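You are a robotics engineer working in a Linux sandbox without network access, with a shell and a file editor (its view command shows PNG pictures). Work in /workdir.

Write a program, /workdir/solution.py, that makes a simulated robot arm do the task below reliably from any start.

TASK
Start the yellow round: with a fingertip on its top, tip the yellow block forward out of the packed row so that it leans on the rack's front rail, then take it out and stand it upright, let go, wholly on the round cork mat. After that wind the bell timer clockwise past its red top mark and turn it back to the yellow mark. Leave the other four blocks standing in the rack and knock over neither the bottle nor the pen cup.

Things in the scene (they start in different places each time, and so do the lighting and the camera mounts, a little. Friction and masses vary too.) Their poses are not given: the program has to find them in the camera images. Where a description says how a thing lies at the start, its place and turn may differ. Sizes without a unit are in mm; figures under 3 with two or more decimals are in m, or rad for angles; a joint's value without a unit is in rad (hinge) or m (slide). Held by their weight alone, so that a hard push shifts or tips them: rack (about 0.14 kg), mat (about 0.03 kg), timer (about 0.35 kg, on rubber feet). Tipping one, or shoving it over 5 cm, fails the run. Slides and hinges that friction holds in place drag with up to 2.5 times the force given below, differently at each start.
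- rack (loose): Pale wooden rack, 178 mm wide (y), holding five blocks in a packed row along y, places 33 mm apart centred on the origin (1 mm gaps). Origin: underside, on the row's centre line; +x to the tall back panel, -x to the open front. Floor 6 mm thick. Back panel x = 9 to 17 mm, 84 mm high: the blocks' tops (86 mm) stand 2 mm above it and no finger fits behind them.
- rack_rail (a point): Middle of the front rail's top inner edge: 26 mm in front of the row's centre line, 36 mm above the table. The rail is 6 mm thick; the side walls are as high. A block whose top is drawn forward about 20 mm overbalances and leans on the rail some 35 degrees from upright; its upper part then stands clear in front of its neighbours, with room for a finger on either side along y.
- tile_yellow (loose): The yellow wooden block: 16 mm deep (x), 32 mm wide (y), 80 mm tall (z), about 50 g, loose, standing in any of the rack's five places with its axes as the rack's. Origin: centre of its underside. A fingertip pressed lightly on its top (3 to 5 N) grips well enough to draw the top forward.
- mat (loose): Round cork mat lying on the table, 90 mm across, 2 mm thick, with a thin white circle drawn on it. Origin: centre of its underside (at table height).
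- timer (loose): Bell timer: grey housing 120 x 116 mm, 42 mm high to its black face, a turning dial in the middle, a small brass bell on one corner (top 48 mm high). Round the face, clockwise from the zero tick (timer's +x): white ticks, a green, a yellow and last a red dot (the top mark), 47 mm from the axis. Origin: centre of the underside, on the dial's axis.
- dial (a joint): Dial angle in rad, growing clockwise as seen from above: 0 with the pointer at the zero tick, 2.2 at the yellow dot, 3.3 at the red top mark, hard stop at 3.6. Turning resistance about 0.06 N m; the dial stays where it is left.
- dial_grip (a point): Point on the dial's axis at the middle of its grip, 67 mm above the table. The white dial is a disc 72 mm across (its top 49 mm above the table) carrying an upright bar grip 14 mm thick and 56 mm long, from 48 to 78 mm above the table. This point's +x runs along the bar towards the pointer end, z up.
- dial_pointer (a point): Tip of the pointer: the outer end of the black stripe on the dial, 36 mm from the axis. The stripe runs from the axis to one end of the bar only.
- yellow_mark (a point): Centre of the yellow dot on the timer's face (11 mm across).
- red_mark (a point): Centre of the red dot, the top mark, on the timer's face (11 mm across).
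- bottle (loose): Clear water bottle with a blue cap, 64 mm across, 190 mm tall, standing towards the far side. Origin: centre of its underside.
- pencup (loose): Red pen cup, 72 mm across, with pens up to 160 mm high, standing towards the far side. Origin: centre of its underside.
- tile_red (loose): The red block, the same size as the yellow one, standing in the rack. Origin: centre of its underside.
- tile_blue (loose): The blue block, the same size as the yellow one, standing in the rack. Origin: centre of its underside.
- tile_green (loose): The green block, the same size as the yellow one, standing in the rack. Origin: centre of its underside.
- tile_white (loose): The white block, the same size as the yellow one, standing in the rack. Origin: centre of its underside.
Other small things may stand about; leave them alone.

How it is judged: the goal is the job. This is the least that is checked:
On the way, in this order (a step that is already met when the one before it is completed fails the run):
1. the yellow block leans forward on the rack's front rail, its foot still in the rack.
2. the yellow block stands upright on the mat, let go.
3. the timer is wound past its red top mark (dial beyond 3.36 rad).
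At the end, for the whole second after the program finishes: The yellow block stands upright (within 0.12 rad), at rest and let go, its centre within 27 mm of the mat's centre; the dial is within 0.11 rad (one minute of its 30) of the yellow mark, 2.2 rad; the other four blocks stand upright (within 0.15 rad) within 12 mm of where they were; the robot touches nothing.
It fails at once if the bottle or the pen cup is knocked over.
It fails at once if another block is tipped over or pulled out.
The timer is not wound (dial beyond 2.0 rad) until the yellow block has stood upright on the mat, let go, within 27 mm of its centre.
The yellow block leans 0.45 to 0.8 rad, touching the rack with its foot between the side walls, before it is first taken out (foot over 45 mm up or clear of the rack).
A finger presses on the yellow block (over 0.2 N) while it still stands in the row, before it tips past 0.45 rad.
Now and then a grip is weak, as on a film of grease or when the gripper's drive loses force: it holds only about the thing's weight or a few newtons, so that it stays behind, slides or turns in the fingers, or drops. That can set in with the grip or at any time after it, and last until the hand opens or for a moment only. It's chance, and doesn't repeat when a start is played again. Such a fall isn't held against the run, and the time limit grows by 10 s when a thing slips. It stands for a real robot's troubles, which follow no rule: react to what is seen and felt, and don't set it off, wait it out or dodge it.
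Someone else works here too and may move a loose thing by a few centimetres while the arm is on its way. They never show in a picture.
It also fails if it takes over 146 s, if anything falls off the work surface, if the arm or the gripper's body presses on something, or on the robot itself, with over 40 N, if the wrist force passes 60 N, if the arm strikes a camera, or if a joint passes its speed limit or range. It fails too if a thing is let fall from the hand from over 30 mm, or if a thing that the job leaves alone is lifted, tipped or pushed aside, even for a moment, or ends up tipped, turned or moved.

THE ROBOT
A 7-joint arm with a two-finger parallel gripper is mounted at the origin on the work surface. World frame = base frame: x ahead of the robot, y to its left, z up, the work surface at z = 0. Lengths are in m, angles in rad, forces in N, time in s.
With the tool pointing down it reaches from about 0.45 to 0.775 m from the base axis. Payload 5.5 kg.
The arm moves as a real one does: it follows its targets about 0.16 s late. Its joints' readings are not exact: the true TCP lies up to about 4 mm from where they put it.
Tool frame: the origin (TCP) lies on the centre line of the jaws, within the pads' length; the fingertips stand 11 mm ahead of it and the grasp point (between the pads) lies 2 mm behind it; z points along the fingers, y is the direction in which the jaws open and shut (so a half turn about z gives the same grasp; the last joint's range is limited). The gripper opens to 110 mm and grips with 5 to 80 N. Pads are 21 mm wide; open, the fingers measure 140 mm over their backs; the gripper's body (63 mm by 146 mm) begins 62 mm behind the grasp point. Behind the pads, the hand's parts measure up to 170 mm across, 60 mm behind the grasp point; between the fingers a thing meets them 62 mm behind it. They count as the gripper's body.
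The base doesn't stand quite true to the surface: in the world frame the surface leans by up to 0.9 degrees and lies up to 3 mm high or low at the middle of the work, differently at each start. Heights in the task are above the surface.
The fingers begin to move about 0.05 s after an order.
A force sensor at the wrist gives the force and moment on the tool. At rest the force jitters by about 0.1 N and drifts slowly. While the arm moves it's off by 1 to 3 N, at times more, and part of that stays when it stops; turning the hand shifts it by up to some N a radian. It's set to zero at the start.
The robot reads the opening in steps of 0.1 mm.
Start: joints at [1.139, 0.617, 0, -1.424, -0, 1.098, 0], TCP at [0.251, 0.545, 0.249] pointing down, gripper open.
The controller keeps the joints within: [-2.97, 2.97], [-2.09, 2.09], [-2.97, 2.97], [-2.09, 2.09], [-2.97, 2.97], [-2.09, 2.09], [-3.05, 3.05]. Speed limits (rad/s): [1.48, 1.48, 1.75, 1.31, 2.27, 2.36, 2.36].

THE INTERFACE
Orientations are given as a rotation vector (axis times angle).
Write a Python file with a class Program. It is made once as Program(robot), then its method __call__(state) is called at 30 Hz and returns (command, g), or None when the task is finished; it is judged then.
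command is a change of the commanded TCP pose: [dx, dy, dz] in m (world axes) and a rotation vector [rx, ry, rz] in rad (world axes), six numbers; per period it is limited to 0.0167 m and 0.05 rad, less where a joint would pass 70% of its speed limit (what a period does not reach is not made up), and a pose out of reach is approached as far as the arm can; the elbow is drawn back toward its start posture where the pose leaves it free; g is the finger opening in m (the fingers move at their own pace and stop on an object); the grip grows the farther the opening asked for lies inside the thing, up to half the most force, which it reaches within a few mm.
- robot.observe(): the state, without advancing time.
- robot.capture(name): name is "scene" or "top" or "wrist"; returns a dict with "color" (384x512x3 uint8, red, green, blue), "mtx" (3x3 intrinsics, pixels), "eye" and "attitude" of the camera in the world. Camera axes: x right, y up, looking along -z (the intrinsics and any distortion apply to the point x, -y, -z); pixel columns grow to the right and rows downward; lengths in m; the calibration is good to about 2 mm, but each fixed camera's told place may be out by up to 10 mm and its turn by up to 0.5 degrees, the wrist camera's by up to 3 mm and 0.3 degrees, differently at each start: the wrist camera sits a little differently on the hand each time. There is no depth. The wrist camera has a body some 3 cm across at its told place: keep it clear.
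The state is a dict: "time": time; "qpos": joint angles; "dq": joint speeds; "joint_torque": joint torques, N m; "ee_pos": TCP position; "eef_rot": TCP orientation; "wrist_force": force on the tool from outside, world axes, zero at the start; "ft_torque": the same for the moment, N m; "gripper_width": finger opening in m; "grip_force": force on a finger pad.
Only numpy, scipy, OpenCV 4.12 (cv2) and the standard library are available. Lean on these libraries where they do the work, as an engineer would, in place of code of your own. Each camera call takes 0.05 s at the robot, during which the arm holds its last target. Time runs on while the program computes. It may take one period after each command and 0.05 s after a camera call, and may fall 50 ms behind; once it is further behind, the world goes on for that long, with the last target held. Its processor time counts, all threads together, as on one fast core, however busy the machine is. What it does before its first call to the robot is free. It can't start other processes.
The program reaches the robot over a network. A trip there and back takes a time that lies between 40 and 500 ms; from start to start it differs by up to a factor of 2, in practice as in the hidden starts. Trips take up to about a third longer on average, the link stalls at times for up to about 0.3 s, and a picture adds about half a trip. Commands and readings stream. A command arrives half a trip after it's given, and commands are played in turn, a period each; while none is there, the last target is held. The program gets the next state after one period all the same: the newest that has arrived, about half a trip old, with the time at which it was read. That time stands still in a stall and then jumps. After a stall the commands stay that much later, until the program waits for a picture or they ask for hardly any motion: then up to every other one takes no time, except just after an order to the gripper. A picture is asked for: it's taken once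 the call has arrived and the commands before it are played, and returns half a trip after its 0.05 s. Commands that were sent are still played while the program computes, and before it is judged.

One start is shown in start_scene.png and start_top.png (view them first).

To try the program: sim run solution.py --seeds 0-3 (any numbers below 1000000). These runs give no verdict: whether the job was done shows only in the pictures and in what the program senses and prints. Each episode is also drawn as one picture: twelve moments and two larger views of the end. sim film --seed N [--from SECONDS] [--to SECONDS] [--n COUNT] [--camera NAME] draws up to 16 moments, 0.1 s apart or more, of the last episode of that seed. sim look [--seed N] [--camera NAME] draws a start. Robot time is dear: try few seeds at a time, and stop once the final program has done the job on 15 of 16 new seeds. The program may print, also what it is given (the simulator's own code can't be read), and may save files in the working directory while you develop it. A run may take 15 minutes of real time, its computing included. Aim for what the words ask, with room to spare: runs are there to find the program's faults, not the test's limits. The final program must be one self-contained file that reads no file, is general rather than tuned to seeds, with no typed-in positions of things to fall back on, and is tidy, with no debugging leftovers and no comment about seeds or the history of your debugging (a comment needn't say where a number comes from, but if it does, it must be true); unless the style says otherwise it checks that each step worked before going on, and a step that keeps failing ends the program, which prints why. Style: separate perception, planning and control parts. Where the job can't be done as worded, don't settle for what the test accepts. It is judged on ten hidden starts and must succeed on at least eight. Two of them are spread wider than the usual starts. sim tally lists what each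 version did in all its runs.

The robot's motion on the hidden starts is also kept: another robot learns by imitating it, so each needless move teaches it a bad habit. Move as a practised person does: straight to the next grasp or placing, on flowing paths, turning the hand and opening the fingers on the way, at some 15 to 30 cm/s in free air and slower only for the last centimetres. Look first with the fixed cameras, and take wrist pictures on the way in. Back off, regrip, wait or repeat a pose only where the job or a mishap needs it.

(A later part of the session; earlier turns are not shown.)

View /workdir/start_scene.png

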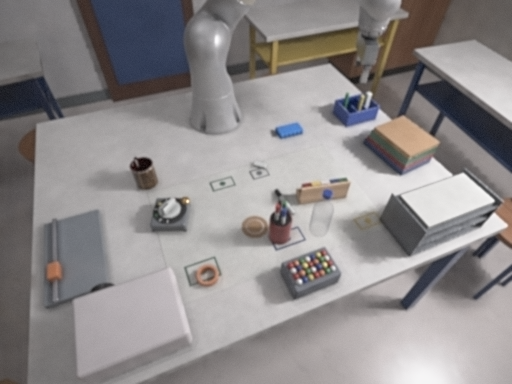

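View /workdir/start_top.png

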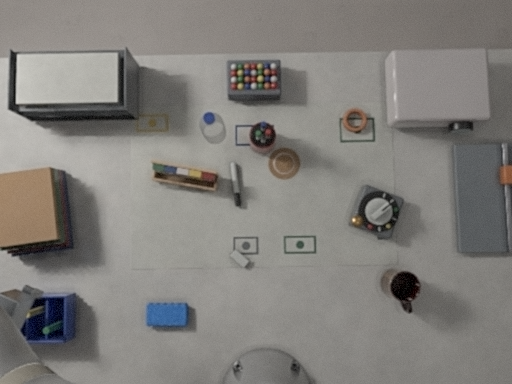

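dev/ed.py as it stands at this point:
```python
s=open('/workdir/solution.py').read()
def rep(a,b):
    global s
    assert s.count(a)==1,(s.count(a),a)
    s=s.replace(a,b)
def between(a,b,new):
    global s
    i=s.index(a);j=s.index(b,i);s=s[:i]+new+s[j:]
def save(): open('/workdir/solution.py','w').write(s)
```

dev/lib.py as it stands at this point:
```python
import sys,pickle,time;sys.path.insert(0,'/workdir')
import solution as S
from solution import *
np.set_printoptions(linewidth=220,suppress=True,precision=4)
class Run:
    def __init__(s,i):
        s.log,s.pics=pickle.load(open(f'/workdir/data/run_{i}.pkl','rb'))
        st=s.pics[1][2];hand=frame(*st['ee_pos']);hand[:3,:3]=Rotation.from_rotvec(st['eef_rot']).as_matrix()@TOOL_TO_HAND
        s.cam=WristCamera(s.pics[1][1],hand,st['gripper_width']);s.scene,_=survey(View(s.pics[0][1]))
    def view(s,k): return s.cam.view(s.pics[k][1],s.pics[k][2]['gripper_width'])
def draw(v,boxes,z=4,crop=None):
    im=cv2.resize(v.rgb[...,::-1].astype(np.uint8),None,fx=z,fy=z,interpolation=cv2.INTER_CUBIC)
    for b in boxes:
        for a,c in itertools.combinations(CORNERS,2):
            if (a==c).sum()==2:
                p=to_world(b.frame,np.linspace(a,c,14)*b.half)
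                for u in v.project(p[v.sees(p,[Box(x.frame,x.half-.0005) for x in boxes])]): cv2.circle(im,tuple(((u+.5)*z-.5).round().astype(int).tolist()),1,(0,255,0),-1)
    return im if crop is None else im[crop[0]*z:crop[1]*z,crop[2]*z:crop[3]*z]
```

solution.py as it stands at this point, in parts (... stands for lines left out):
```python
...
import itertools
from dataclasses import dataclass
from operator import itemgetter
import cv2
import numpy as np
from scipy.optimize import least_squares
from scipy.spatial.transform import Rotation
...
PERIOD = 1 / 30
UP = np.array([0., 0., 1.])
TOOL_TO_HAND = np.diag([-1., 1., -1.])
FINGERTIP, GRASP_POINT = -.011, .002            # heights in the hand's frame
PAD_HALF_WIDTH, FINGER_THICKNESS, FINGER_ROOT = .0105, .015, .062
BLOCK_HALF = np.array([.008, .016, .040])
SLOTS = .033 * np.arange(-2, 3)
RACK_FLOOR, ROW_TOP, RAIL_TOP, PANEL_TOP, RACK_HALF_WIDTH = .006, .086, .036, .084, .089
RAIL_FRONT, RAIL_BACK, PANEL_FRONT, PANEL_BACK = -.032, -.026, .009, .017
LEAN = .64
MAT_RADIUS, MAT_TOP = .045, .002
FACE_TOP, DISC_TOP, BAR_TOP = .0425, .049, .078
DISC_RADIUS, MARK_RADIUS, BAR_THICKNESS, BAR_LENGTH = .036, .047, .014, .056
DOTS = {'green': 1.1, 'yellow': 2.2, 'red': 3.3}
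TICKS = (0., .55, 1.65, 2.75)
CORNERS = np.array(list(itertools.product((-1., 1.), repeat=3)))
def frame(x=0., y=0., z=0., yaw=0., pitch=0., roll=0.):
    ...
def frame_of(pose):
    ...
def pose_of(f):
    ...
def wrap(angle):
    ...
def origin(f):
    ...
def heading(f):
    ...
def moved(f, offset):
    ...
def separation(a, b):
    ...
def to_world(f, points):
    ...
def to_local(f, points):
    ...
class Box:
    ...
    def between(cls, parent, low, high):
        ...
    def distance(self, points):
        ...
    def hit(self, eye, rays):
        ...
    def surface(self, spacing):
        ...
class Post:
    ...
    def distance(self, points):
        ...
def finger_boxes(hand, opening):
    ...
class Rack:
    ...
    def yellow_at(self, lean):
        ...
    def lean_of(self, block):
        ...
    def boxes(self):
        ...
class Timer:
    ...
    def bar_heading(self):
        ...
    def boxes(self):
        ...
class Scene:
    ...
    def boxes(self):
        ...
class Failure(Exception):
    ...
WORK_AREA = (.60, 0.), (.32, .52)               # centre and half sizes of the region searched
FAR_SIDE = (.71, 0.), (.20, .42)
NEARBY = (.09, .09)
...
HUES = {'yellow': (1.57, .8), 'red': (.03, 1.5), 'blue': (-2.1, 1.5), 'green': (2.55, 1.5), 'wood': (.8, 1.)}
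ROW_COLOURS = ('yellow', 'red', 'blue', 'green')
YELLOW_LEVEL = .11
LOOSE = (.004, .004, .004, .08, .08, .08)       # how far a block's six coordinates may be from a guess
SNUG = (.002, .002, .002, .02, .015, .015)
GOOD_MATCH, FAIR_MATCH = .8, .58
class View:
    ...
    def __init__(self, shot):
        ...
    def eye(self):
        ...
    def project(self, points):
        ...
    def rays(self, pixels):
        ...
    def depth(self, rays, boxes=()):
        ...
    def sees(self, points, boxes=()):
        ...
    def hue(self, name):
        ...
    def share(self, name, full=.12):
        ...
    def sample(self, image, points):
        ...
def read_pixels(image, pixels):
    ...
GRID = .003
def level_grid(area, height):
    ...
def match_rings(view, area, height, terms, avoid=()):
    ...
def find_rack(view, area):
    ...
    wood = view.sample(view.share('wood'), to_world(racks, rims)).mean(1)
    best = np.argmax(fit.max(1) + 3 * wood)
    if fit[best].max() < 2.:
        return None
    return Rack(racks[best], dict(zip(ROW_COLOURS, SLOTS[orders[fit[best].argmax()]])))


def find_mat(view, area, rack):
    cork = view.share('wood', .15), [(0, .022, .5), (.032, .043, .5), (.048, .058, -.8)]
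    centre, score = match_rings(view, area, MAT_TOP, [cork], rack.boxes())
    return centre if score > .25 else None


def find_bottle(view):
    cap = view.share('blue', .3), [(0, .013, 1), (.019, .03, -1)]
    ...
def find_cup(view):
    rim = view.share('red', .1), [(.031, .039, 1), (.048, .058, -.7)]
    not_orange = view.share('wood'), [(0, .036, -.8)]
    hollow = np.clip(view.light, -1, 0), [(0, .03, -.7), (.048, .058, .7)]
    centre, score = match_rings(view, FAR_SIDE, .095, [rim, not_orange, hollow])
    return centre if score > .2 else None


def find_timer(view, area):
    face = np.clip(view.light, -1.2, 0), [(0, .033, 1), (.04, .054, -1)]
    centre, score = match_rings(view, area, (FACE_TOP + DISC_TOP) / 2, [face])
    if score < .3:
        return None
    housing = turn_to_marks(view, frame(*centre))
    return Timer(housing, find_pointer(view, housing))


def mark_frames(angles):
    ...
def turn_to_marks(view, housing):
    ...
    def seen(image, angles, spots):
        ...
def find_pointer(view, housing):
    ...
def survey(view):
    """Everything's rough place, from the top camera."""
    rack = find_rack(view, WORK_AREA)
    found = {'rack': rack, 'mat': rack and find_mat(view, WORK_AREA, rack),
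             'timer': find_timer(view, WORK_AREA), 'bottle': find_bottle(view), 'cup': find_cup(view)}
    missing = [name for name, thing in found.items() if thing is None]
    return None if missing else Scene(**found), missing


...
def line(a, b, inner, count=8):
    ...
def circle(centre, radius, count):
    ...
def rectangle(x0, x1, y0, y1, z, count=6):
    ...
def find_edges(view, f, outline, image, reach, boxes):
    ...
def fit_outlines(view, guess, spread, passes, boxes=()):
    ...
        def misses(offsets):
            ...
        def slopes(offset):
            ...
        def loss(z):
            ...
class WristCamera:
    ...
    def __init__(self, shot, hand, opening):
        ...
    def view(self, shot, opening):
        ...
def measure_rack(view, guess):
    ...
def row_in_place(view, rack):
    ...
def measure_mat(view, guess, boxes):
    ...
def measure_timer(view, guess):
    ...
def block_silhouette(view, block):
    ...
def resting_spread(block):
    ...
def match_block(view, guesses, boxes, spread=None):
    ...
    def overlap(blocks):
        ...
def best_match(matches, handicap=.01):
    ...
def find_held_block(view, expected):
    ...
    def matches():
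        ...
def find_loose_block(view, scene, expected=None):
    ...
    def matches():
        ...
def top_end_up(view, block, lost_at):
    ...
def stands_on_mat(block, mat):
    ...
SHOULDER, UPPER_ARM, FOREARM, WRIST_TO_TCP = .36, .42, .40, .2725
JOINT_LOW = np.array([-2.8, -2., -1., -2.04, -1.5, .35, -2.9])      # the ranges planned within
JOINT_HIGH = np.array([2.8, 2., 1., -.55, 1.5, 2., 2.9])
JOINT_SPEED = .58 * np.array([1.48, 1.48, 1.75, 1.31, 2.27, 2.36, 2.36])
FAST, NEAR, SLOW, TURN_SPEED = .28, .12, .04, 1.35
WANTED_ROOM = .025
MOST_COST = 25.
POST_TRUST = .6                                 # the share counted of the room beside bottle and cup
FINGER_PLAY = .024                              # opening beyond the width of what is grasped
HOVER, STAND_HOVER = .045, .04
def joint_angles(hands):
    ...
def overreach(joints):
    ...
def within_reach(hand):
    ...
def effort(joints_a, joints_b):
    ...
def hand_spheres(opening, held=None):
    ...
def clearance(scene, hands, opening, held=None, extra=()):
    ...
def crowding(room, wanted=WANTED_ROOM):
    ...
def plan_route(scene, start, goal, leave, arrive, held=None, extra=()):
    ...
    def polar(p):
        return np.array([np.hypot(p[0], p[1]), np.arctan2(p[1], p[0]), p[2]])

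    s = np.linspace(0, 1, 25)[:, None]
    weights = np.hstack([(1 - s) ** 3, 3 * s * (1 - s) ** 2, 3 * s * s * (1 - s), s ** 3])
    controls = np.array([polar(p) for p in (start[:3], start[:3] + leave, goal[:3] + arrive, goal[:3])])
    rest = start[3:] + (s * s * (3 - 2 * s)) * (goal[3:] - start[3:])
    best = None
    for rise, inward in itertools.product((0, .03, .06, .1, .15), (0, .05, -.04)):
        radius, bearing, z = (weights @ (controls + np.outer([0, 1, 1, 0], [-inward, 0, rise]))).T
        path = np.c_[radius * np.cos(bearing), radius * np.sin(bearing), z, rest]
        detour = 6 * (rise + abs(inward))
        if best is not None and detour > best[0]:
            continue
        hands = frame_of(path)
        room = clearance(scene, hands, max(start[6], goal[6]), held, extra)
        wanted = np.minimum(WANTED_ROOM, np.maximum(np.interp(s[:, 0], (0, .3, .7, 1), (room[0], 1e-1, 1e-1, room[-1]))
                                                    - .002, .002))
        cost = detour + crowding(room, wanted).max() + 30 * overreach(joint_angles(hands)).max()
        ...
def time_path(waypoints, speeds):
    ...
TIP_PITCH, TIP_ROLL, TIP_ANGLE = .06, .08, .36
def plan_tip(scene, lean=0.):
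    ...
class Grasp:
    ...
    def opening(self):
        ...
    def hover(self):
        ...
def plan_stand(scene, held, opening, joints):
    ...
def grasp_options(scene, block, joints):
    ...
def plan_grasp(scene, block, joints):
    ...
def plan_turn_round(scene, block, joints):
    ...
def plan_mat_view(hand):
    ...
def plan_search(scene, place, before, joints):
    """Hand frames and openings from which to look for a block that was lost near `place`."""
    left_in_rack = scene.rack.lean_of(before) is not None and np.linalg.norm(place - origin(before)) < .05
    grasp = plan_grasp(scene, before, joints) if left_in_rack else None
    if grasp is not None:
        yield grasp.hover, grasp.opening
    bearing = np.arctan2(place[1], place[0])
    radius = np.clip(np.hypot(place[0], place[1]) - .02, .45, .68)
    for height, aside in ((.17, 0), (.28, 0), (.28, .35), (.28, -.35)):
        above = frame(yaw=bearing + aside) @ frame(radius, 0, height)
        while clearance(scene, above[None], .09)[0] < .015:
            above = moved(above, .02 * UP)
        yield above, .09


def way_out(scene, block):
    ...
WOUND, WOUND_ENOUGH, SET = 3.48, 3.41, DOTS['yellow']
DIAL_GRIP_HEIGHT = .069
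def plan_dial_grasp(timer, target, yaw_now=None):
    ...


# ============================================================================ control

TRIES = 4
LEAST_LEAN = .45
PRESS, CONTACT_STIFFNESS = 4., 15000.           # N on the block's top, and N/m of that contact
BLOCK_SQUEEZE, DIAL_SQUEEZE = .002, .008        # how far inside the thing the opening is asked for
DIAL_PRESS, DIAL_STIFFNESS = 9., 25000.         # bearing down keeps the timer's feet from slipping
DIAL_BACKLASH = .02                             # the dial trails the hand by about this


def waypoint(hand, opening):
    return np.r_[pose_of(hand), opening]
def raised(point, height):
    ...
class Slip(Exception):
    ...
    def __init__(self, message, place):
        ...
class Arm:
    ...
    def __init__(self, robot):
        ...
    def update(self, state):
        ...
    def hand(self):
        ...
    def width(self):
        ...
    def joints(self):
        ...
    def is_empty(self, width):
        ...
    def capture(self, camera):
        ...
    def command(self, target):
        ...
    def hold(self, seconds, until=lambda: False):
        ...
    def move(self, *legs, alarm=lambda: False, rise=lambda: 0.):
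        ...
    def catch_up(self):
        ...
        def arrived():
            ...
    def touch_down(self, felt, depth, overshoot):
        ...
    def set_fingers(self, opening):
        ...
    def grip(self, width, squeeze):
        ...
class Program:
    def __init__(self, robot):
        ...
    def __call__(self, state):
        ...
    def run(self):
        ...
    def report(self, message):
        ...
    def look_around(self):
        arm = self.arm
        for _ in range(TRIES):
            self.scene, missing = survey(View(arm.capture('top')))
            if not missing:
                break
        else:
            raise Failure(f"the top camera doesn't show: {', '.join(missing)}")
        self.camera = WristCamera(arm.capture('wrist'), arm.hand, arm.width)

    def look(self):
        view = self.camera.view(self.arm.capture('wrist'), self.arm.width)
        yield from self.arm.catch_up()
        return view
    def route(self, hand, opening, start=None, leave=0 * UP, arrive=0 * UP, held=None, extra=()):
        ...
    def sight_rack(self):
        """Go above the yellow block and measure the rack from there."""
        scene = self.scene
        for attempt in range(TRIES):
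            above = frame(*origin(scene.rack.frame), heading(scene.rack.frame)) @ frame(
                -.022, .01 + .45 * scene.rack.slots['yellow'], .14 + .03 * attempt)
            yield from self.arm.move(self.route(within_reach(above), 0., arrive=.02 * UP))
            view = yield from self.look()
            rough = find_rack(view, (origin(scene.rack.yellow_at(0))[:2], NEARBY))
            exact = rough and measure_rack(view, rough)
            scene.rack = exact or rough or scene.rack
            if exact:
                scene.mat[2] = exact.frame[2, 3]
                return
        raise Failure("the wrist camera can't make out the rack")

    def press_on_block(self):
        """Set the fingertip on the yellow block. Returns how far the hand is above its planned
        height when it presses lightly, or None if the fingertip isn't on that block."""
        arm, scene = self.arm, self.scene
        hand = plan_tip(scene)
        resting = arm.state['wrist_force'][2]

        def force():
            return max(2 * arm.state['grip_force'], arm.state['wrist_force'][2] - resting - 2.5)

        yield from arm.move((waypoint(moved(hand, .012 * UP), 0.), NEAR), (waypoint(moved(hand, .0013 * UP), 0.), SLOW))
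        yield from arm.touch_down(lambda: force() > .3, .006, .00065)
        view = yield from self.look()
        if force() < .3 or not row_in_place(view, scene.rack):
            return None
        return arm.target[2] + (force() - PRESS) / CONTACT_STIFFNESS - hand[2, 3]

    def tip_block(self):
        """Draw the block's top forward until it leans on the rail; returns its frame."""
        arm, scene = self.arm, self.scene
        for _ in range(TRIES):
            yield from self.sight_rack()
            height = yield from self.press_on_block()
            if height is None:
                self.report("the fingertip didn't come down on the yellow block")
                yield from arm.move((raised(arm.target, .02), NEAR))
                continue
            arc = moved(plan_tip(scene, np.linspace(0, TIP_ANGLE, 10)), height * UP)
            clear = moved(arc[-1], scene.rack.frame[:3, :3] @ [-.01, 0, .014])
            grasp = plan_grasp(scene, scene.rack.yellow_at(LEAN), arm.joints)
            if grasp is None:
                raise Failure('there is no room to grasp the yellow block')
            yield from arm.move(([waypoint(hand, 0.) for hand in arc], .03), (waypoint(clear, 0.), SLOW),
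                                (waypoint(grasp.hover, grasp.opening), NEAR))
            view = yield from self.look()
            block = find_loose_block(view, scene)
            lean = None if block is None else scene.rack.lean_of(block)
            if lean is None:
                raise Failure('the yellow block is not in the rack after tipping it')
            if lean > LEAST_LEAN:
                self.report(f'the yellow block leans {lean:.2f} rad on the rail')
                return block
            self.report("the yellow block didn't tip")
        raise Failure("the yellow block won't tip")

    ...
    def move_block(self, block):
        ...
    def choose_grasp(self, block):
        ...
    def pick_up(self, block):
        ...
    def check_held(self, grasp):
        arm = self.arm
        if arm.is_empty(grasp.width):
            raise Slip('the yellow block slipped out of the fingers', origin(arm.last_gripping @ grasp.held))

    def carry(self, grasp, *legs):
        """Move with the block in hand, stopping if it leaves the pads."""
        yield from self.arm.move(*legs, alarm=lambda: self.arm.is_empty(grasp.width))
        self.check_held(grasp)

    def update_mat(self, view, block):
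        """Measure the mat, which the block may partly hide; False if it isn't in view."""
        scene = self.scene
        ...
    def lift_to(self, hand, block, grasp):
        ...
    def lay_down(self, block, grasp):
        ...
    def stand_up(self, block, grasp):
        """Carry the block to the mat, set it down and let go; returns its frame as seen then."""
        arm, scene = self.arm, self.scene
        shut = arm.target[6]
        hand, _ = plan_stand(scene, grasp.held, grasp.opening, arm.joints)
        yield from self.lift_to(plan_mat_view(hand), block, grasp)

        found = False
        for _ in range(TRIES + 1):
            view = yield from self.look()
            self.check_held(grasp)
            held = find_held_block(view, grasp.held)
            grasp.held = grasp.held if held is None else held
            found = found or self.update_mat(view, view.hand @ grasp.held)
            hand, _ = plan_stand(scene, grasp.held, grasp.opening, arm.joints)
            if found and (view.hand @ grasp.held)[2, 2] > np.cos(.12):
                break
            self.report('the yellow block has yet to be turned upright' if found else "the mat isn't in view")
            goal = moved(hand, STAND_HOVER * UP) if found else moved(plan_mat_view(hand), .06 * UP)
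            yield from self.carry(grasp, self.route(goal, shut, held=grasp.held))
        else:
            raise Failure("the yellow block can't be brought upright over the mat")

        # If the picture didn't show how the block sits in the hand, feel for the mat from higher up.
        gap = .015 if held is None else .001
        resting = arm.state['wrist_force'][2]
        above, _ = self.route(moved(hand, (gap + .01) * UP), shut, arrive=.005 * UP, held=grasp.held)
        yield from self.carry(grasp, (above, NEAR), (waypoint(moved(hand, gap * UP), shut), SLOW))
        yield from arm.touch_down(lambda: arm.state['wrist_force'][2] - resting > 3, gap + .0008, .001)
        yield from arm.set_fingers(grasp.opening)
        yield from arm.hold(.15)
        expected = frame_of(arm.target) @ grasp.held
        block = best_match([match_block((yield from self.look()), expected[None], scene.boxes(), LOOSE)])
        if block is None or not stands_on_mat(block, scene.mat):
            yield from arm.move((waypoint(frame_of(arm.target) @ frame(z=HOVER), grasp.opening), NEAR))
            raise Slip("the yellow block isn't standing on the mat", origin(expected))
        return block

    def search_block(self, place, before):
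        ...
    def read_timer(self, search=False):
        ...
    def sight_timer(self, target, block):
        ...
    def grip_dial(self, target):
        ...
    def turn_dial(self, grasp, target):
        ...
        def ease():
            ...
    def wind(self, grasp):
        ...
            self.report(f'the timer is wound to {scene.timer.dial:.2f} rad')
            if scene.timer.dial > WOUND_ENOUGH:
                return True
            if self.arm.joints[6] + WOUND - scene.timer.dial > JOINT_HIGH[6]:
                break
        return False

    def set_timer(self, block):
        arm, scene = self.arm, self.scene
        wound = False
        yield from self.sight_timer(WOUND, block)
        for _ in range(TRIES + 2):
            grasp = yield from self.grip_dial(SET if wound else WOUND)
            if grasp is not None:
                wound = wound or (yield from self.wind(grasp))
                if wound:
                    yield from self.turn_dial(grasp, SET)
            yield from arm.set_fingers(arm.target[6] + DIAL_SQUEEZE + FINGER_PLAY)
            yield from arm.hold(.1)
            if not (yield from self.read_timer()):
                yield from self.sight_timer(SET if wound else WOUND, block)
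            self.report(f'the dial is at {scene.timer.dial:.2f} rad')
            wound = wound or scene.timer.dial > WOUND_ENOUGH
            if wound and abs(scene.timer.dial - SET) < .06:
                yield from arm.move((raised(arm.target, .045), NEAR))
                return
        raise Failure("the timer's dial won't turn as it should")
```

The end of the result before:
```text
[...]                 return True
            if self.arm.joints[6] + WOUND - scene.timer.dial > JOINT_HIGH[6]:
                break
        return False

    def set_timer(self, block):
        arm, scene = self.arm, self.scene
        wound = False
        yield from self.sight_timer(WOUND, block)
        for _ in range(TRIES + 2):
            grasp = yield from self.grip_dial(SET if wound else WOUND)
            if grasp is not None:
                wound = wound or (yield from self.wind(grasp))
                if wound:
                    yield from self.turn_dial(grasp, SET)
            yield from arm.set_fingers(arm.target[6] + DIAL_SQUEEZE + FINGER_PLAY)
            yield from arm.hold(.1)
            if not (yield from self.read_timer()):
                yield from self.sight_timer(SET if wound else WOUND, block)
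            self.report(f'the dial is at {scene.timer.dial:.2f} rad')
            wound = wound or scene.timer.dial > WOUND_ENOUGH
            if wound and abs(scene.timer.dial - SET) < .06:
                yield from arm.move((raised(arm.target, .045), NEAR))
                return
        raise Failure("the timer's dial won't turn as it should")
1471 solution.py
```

```bash
cd /workdir/dev; python3 - <<'E'
from ed import *
rep("arm.state['wrist_force'][2] - resting - 2.5)","arm.state['wrist_force'][2] - resting - FORCE_DRIFT)")
rep("BLOCK_SQUEEZE, DIAL_SQUEEZE =","FORCE_DRIFT = 3.5                               # N that the wrist sensor may read without contact\nBLOCK_SQUEEZE, DIAL_SQUEEZE =")
rep("arm.state['wrist_force'][2] - resting > 3, gap","arm.state['wrist_force'][2] - resting > FORCE_DRIFT, gap")
rep("""        yield from arm.move((waypoint(moved(hand, .012 * UP), 0.), NEAR), (waypoint(moved(hand, .0013 * UP), 0.), SLOW))
""","""        contact = waypoint(hand, 0.)
        yield from arm.move((raised(contact, .012), NEAR), (raised(contact, .0013), SLOW))
""")
rep("""            grasp = plan_grasp(scene, scene.rack.yellow_at(LEAN), arm.joints)
            if grasp is None:
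                raise Failure('there is no room to grasp the yellow block')
""","""            leaning = scene.rack.yellow_at(LEAN)
            grasp = self.choose_grasp(leaning)
""")
rep("""            view = yield from self.look()
            block = find_loose_block(view, scene)
            lean = None if block is None else scene.rack.lean_of(block)
""","""            block = find_loose_block((yield from self.look()), scene)
            if block is None:
                block = yield from self.search_block(origin(leaning), leaning)
            lean = scene.rack.lean_of(block)
""")
rep("""        block = best_match([match_block((yield from self.look()), expected[None], scene.boxes(), LOOSE)])
""","""        view = yield from self.look()
        block = best_match([match_block(view, expected[None], scene.boxes(), LOOSE)])
        self.update_mat(view, expected)
""")
between("            if grasp is not None:\n                wound = wound or","            yield from arm.hold(.1)\n            if not (yield from self.read_timer",'''            if grasp is not None and not wound:
                wound = yield from self.wind(grasp)
            square = grasp is not None and wound and (yield from self.turn_dial(grasp, SET))
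            # Unless the bar is known to lie square between the pads, open beyond its length.
            yield from arm.set_fingers(grasp.opening if square else BAR_LENGTH + FINGER_PLAY)
''')
rep("""        wanted = np.minimum(WANTED_ROOM, np.maximum(np.interp(s[:, 0], (0, .3, .7, 1), (room[0], 1e-1, 1e-1, room[-1]))
                                                    - .002, .002))
""","""        possible = np.interp(s[:, 0], (0, .3, .7, 1), (room[0], .1, .1, room[-1]))       # the ends are given
        wanted = np.clip(possible - .002, .002, WANTED_ROOM)
""")
rep("""        arm = self.arm
        self.unloaded = arm.state['wrist_force'][2]
        grasp = plan_dial_grasp(self.scene.timer, target, arm.target[3])
        goal = waypoint(grasp.hand, grasp.opening)
        legs = [(goal, NEAR)]
        if arm.target[2] > goal[2] + .02 or abs(goal[3] - arm.target[3]) > .3:
            over = raised(goal, .028)
            legs.insert(0, (over, NEAR))
            if arm.target[2] < over[2]:
                legs.insert(0, (np.r_[arm.target[:2], over[2], arm.target[3:]], NEAR))
        if np.abs((goal - arm.target) / [1, 1, 1, 10, 10, 10, 10]).max() > .002:
            yield from arm.move(*legs)
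""","""        arm = self.arm
        self.unloaded = arm.state['wrist_force'][2]
        grasp = plan_dial_grasp(self.scene.timer, target, arm.target[3])
        goal = waypoint(grasp.hand, grasp.opening)
        over = raised(goal, .028)
        if arm.target[2] > over[2]:
            points = [over, goal]
        elif abs(goal[3] - arm.target[3]) > .3:         # beside the bar, but at the wrong angle to it
            points = [raised(arm.target, over[2] + .005 - arm.target[2]), raised(over, .005), goal]
        else:
            points = [goal]
        yield from arm.move((points, NEAR))
""")
rep('''    missing = [name for name''','''    missing = [name for name''')
rep('''"""Everything's rough place, from the top camera."""''','''"""The scene, roughly, from the top camera (None if incomplete) and the names of things not found."""''')
rep('''def find_mat(view, area, rack):
''','''def find_mat(view, area, rack):
    """A cork-coloured disc; the ring left out is its white circle."""
''')
rep('''def find_timer(view, area):
''','''def find_timer(view, area):
    """A light disc in a dark ring, with its turn from the marks and its dial from the stripe."""
''')
rep('''    def set_timer(self, block):
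''','''    def set_timer(self, block):
        """Wind and set the timer, gripping anew while the dial, let go, isn't at the yellow mark."""
''')
save()
E
cat > t12.py <<'E'
from lib import *
for i,t in((1,3.3),(2,3.4),(9,15.1),(15,15.2)):
    r=Run(i);st=min((l[0] for l in r.log),key=lambda s:abs(s['time']-t));print(st['time'],st['ee_pos'],r.scene.mat,np.linalg.norm(st['ee_pos']-r.scene.mat))
E
python3 t12.py; cd ..; sim run solution.py --seeds 2000-2003
```

```text
3.125 [0.4625 0.161  0.1589] [ 0.547 -0.016  0.   ] 0.25243912482925557
3.3917 [0.5177 0.2997 0.1804] [0.568 0.044 0.   ] 0.3169151194842076
15.0917 [0.5489 0.0791 0.1945] [0.568 0.011 0.   ] 0.206962059689354
15.2083 [0.5486 0.0656 0.1878] [0.568 0.011 0.   ] 0.19654195603996763
seed 2000: ran (28.17 s, 0.28 s of it while the program computed)
  peaks (forces smoothed over 0.04 s; joint_speed as a share of its limit): {'wrist_N': 11.84, 'joint_speed': 0.57}; upsets: ['mat was moved 18 mm at 3.1 s']
  printed:
      9.0 s  the yellow block leans 0.64 rad on the rail
     15.9 s  the yellow block stands 1 mm from the mat's centre
     23.6 s  the timer is wound to 3.48 rad
     25.8 s  the dial is at 2.21 rad
     26.5 s  done
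seed 2001: ran (27.59 s, 0.38 s of it while the program computed)
  peaks (forces smoothed over 0.04 s; joint_speed as a share of its limit): {'wrist_N': 20.75, 'joint_speed': 0.54}
  printed:
      8.6 s  the yellow block leans 0.65 rad on the rail
     15.2 s  the yellow block stands 1 mm from the mat's centre
     23.0 s  the timer is wound to 3.49 rad
     25.2 s  the dial is at 2.22 rad
     25.9 s  done
seed 2002: ran (26.58 s, 0.27 s of it while the program computed)
  peaks (forces smoothed over 0.04 s; joint_speed as a share of its limit): {'wrist_N': 16.12, 'joint_speed': 0.58}
  printed:
      8.6 s  the yellow block leans 0.65 rad on the rail
     14.9 s  the yellow block stands 1 mm from the mat's centre
     22.1 s  the timer is wound to 3.49 rad
     24.3 s  the dial is at 2.21 rad
     25.0 s  done
seed 2003: ran (27.07 s, 0.31 s of it while the program computed)
  peaks (forces smoothed over 0.04 s; joint_speed as a share of its limit): {'wrist_N': 14.3, 'joint_speed': 0.52}
  printed:
      8.6 s  the yellow block leans 0.64 rad on the rail
     15.6 s  the yellow block stands 3 mm from the mat's centre
     22.6 s  the timer is wound to 3.49 rad
     24.8 s  the dial is at 2.20 rad
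     25.4 s  done
seed 2000 drawn, picture: /workdir/pics/film_24_2000.png
seed 2001 drawn, picture: /workdir/pics/film_24_2001.png
seed 2002 drawn, picture: /workdir/pics/film_24_2002.png
seed 2003 drawn, picture: /workdir/pics/film_24_2003.png
4 run
```

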